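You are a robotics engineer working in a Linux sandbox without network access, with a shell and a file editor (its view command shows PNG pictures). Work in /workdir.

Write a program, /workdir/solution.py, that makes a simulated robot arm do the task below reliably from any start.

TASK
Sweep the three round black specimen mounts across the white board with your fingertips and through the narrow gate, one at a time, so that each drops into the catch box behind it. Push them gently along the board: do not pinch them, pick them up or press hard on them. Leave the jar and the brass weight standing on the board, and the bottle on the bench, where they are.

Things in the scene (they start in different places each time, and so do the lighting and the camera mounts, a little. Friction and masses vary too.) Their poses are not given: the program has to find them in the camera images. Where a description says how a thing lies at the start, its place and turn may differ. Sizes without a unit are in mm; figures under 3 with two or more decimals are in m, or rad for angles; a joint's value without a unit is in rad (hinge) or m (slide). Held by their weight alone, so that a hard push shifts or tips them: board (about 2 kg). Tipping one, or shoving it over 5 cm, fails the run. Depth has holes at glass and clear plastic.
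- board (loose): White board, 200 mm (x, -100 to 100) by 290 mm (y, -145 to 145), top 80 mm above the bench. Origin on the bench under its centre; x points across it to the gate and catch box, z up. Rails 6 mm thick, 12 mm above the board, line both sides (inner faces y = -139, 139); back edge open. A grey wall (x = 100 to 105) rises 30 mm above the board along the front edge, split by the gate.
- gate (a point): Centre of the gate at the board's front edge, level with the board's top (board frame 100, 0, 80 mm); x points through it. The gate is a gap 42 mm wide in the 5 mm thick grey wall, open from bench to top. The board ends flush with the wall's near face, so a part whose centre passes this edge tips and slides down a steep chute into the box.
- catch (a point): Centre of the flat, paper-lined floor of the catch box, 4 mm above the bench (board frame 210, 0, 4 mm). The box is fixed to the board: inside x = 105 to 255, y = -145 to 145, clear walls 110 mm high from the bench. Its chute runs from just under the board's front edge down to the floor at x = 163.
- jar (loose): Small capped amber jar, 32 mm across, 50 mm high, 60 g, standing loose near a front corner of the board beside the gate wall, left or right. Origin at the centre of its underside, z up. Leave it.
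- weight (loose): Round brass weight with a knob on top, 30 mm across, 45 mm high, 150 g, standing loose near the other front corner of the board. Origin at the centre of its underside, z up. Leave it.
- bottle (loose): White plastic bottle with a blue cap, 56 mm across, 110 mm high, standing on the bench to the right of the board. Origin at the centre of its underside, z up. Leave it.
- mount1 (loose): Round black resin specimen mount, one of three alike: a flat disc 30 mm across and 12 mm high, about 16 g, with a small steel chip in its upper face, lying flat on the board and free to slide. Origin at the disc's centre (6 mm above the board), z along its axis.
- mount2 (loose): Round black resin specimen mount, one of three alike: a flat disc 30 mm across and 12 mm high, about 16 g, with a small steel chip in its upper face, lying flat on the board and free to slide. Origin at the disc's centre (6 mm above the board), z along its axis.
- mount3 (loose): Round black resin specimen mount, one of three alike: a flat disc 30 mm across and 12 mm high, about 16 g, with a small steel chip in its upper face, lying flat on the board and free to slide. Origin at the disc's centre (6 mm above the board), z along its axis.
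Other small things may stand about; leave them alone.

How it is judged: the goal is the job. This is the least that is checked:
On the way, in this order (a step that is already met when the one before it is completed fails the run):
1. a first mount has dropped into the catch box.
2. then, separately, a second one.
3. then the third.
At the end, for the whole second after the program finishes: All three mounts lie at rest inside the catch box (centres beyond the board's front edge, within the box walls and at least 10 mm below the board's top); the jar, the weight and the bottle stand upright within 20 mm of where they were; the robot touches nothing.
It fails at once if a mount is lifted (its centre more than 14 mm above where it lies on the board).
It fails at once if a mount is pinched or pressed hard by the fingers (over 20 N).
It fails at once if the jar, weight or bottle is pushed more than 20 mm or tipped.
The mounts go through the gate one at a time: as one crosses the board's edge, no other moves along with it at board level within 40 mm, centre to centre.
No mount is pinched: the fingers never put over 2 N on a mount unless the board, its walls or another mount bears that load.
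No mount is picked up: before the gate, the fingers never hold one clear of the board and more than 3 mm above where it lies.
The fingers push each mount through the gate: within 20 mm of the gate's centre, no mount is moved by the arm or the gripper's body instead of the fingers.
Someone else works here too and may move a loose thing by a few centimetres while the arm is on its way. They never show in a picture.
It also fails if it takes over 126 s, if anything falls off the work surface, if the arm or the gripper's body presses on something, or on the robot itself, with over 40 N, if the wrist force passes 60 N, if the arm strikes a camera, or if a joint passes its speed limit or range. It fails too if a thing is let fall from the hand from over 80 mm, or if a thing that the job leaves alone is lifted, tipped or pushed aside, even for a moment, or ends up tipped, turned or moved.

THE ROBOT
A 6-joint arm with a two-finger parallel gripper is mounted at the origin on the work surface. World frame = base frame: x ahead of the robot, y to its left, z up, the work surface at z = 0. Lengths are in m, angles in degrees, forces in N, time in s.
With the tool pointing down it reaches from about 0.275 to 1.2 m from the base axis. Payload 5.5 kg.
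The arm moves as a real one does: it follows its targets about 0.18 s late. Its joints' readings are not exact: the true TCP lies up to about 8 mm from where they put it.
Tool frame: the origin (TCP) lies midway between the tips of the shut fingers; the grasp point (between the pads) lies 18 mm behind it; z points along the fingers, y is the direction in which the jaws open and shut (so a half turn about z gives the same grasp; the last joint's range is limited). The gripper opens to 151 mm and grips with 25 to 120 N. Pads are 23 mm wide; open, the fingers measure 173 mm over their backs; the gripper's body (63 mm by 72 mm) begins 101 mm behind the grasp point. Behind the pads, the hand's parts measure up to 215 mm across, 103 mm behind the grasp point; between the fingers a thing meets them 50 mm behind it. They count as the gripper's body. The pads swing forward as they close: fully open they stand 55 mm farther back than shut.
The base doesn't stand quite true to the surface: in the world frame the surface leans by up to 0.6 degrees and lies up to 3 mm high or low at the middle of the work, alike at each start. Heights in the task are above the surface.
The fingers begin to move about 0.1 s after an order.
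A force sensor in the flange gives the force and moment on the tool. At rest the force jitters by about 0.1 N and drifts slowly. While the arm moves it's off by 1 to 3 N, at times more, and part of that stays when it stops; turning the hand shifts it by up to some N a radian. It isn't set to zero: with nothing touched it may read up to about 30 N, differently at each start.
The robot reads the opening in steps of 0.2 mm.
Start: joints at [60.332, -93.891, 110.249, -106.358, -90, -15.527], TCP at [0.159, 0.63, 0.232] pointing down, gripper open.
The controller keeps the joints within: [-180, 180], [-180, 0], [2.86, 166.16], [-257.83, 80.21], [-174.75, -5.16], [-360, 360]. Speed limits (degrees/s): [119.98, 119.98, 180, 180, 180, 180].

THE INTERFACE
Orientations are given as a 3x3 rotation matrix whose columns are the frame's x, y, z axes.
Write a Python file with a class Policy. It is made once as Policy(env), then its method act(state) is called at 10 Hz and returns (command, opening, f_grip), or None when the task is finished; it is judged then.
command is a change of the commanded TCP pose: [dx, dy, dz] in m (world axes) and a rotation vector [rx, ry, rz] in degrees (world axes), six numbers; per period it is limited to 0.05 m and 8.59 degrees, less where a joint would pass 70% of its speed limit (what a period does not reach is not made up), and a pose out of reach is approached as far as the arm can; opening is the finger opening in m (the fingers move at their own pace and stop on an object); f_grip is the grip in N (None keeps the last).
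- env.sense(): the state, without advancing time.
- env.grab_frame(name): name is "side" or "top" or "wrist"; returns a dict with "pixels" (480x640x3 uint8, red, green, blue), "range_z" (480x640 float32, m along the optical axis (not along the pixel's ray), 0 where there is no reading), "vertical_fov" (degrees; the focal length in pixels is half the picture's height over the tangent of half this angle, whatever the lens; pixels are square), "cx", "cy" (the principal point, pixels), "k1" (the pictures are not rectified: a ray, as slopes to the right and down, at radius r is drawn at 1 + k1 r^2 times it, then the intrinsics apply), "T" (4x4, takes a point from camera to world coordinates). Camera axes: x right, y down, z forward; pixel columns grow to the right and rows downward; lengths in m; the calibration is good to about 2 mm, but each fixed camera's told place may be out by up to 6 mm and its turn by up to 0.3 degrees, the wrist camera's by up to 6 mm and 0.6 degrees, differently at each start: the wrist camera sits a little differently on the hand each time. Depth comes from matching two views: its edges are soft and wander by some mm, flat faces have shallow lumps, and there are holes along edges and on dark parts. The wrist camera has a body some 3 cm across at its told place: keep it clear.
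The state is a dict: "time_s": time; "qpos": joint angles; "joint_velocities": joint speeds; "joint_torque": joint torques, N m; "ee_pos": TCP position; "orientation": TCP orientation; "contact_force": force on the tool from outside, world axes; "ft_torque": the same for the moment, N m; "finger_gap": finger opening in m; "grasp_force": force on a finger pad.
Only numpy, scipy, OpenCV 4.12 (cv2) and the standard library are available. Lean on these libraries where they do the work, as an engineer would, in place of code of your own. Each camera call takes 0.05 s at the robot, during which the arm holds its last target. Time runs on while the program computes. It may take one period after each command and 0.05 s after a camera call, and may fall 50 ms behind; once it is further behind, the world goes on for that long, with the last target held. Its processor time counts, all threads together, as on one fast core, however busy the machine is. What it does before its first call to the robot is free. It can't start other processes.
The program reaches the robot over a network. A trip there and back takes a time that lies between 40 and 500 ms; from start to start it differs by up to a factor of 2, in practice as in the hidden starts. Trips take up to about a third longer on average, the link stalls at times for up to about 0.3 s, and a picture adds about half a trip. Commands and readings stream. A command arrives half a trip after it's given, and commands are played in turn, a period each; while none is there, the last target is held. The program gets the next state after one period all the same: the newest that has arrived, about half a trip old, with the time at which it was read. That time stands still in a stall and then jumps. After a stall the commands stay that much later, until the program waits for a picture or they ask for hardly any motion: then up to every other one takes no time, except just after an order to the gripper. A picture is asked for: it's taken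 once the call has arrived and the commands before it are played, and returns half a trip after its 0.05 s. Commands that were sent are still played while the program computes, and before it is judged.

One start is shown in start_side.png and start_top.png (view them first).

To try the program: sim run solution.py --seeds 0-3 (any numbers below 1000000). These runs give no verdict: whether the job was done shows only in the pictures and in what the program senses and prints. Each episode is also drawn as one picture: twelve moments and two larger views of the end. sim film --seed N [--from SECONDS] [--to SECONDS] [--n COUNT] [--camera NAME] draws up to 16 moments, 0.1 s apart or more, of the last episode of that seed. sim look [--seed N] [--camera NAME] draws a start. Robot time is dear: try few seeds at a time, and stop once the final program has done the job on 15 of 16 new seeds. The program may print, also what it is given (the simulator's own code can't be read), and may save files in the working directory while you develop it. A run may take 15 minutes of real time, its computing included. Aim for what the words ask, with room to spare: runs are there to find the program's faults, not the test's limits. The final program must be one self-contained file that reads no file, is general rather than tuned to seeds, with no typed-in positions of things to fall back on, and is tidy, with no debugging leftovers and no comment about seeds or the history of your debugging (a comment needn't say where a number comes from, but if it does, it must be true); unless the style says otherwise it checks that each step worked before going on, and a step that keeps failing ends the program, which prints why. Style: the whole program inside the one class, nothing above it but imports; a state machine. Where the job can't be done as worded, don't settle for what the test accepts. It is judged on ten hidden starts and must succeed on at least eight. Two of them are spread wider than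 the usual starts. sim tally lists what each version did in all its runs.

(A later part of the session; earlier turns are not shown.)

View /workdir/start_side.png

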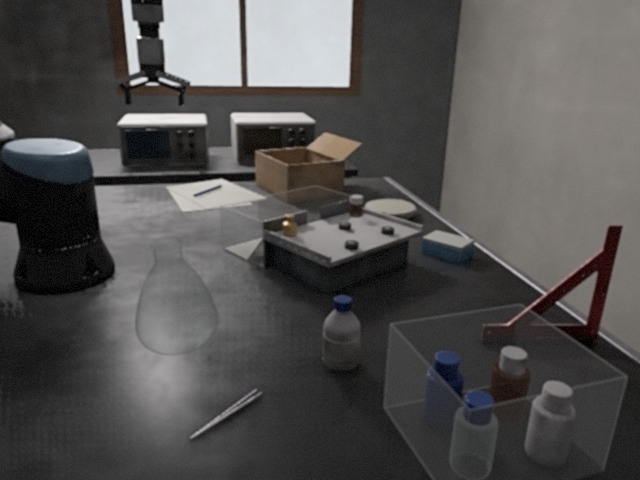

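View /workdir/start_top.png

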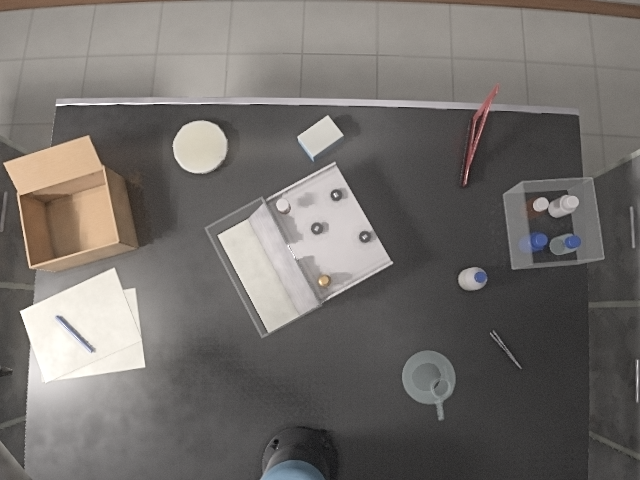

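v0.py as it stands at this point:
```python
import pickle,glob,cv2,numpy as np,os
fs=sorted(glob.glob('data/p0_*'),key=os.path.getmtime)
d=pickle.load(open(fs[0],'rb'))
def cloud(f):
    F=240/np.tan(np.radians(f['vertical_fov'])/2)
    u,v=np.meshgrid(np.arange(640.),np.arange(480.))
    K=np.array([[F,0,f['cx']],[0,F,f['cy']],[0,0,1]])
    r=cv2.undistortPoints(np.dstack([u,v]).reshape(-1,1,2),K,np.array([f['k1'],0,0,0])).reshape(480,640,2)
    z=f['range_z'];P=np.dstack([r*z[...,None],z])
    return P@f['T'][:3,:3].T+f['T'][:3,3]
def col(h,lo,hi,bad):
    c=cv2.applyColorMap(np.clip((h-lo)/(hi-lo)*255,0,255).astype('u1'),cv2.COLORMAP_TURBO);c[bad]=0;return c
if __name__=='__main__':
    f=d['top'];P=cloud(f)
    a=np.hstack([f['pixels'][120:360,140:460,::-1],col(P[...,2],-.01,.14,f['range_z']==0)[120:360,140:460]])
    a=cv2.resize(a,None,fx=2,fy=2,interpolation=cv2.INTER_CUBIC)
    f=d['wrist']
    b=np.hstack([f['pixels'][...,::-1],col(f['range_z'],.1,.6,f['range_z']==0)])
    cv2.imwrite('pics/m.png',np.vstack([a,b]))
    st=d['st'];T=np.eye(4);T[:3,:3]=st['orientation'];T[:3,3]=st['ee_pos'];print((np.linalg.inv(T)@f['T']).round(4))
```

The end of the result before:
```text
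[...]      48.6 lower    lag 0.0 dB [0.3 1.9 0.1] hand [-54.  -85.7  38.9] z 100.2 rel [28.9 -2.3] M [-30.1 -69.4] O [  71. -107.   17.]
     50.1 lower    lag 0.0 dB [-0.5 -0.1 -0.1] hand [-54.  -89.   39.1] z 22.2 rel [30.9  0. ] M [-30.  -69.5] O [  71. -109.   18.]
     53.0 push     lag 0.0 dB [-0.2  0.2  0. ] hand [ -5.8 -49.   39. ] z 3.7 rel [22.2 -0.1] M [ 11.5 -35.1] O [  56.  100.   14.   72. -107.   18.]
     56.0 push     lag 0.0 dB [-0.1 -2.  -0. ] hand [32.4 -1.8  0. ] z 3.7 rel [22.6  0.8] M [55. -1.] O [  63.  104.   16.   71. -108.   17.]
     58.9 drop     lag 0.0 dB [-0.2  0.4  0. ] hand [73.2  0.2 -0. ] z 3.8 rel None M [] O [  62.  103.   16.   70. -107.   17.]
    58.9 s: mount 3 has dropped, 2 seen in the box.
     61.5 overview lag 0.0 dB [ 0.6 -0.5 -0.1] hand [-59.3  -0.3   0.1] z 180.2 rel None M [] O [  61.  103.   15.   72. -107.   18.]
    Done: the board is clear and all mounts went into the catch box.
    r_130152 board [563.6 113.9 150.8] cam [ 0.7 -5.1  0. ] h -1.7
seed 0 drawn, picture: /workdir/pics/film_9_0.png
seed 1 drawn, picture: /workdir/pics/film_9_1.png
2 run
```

View /workdir/pics/film_9_1.png

```bash
cd /workdir; cat > v3.py <<'E'
from v0 import *
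import sys
rows=[]
for t in sys.argv[1:]:
    D=pickle.load(open(f'data/r_{t}.pkl','rb'))
    fs=[r['f'] for r in D['rec'] if r['state']=='drop'][-3:]
    rows.append(np.hstack([f['pixels'][:300,:,::-1] for f in fs]))
    rows.append(np.hstack([col(cloud(f)[...,2],0,.12,f['range_z']==0)[:300] for f in fs]))
cv2.imwrite('pics/m.png',np.vstack(rows))
E
python3 v3.py 138341 130152
```

View /workdir/pics/m.png

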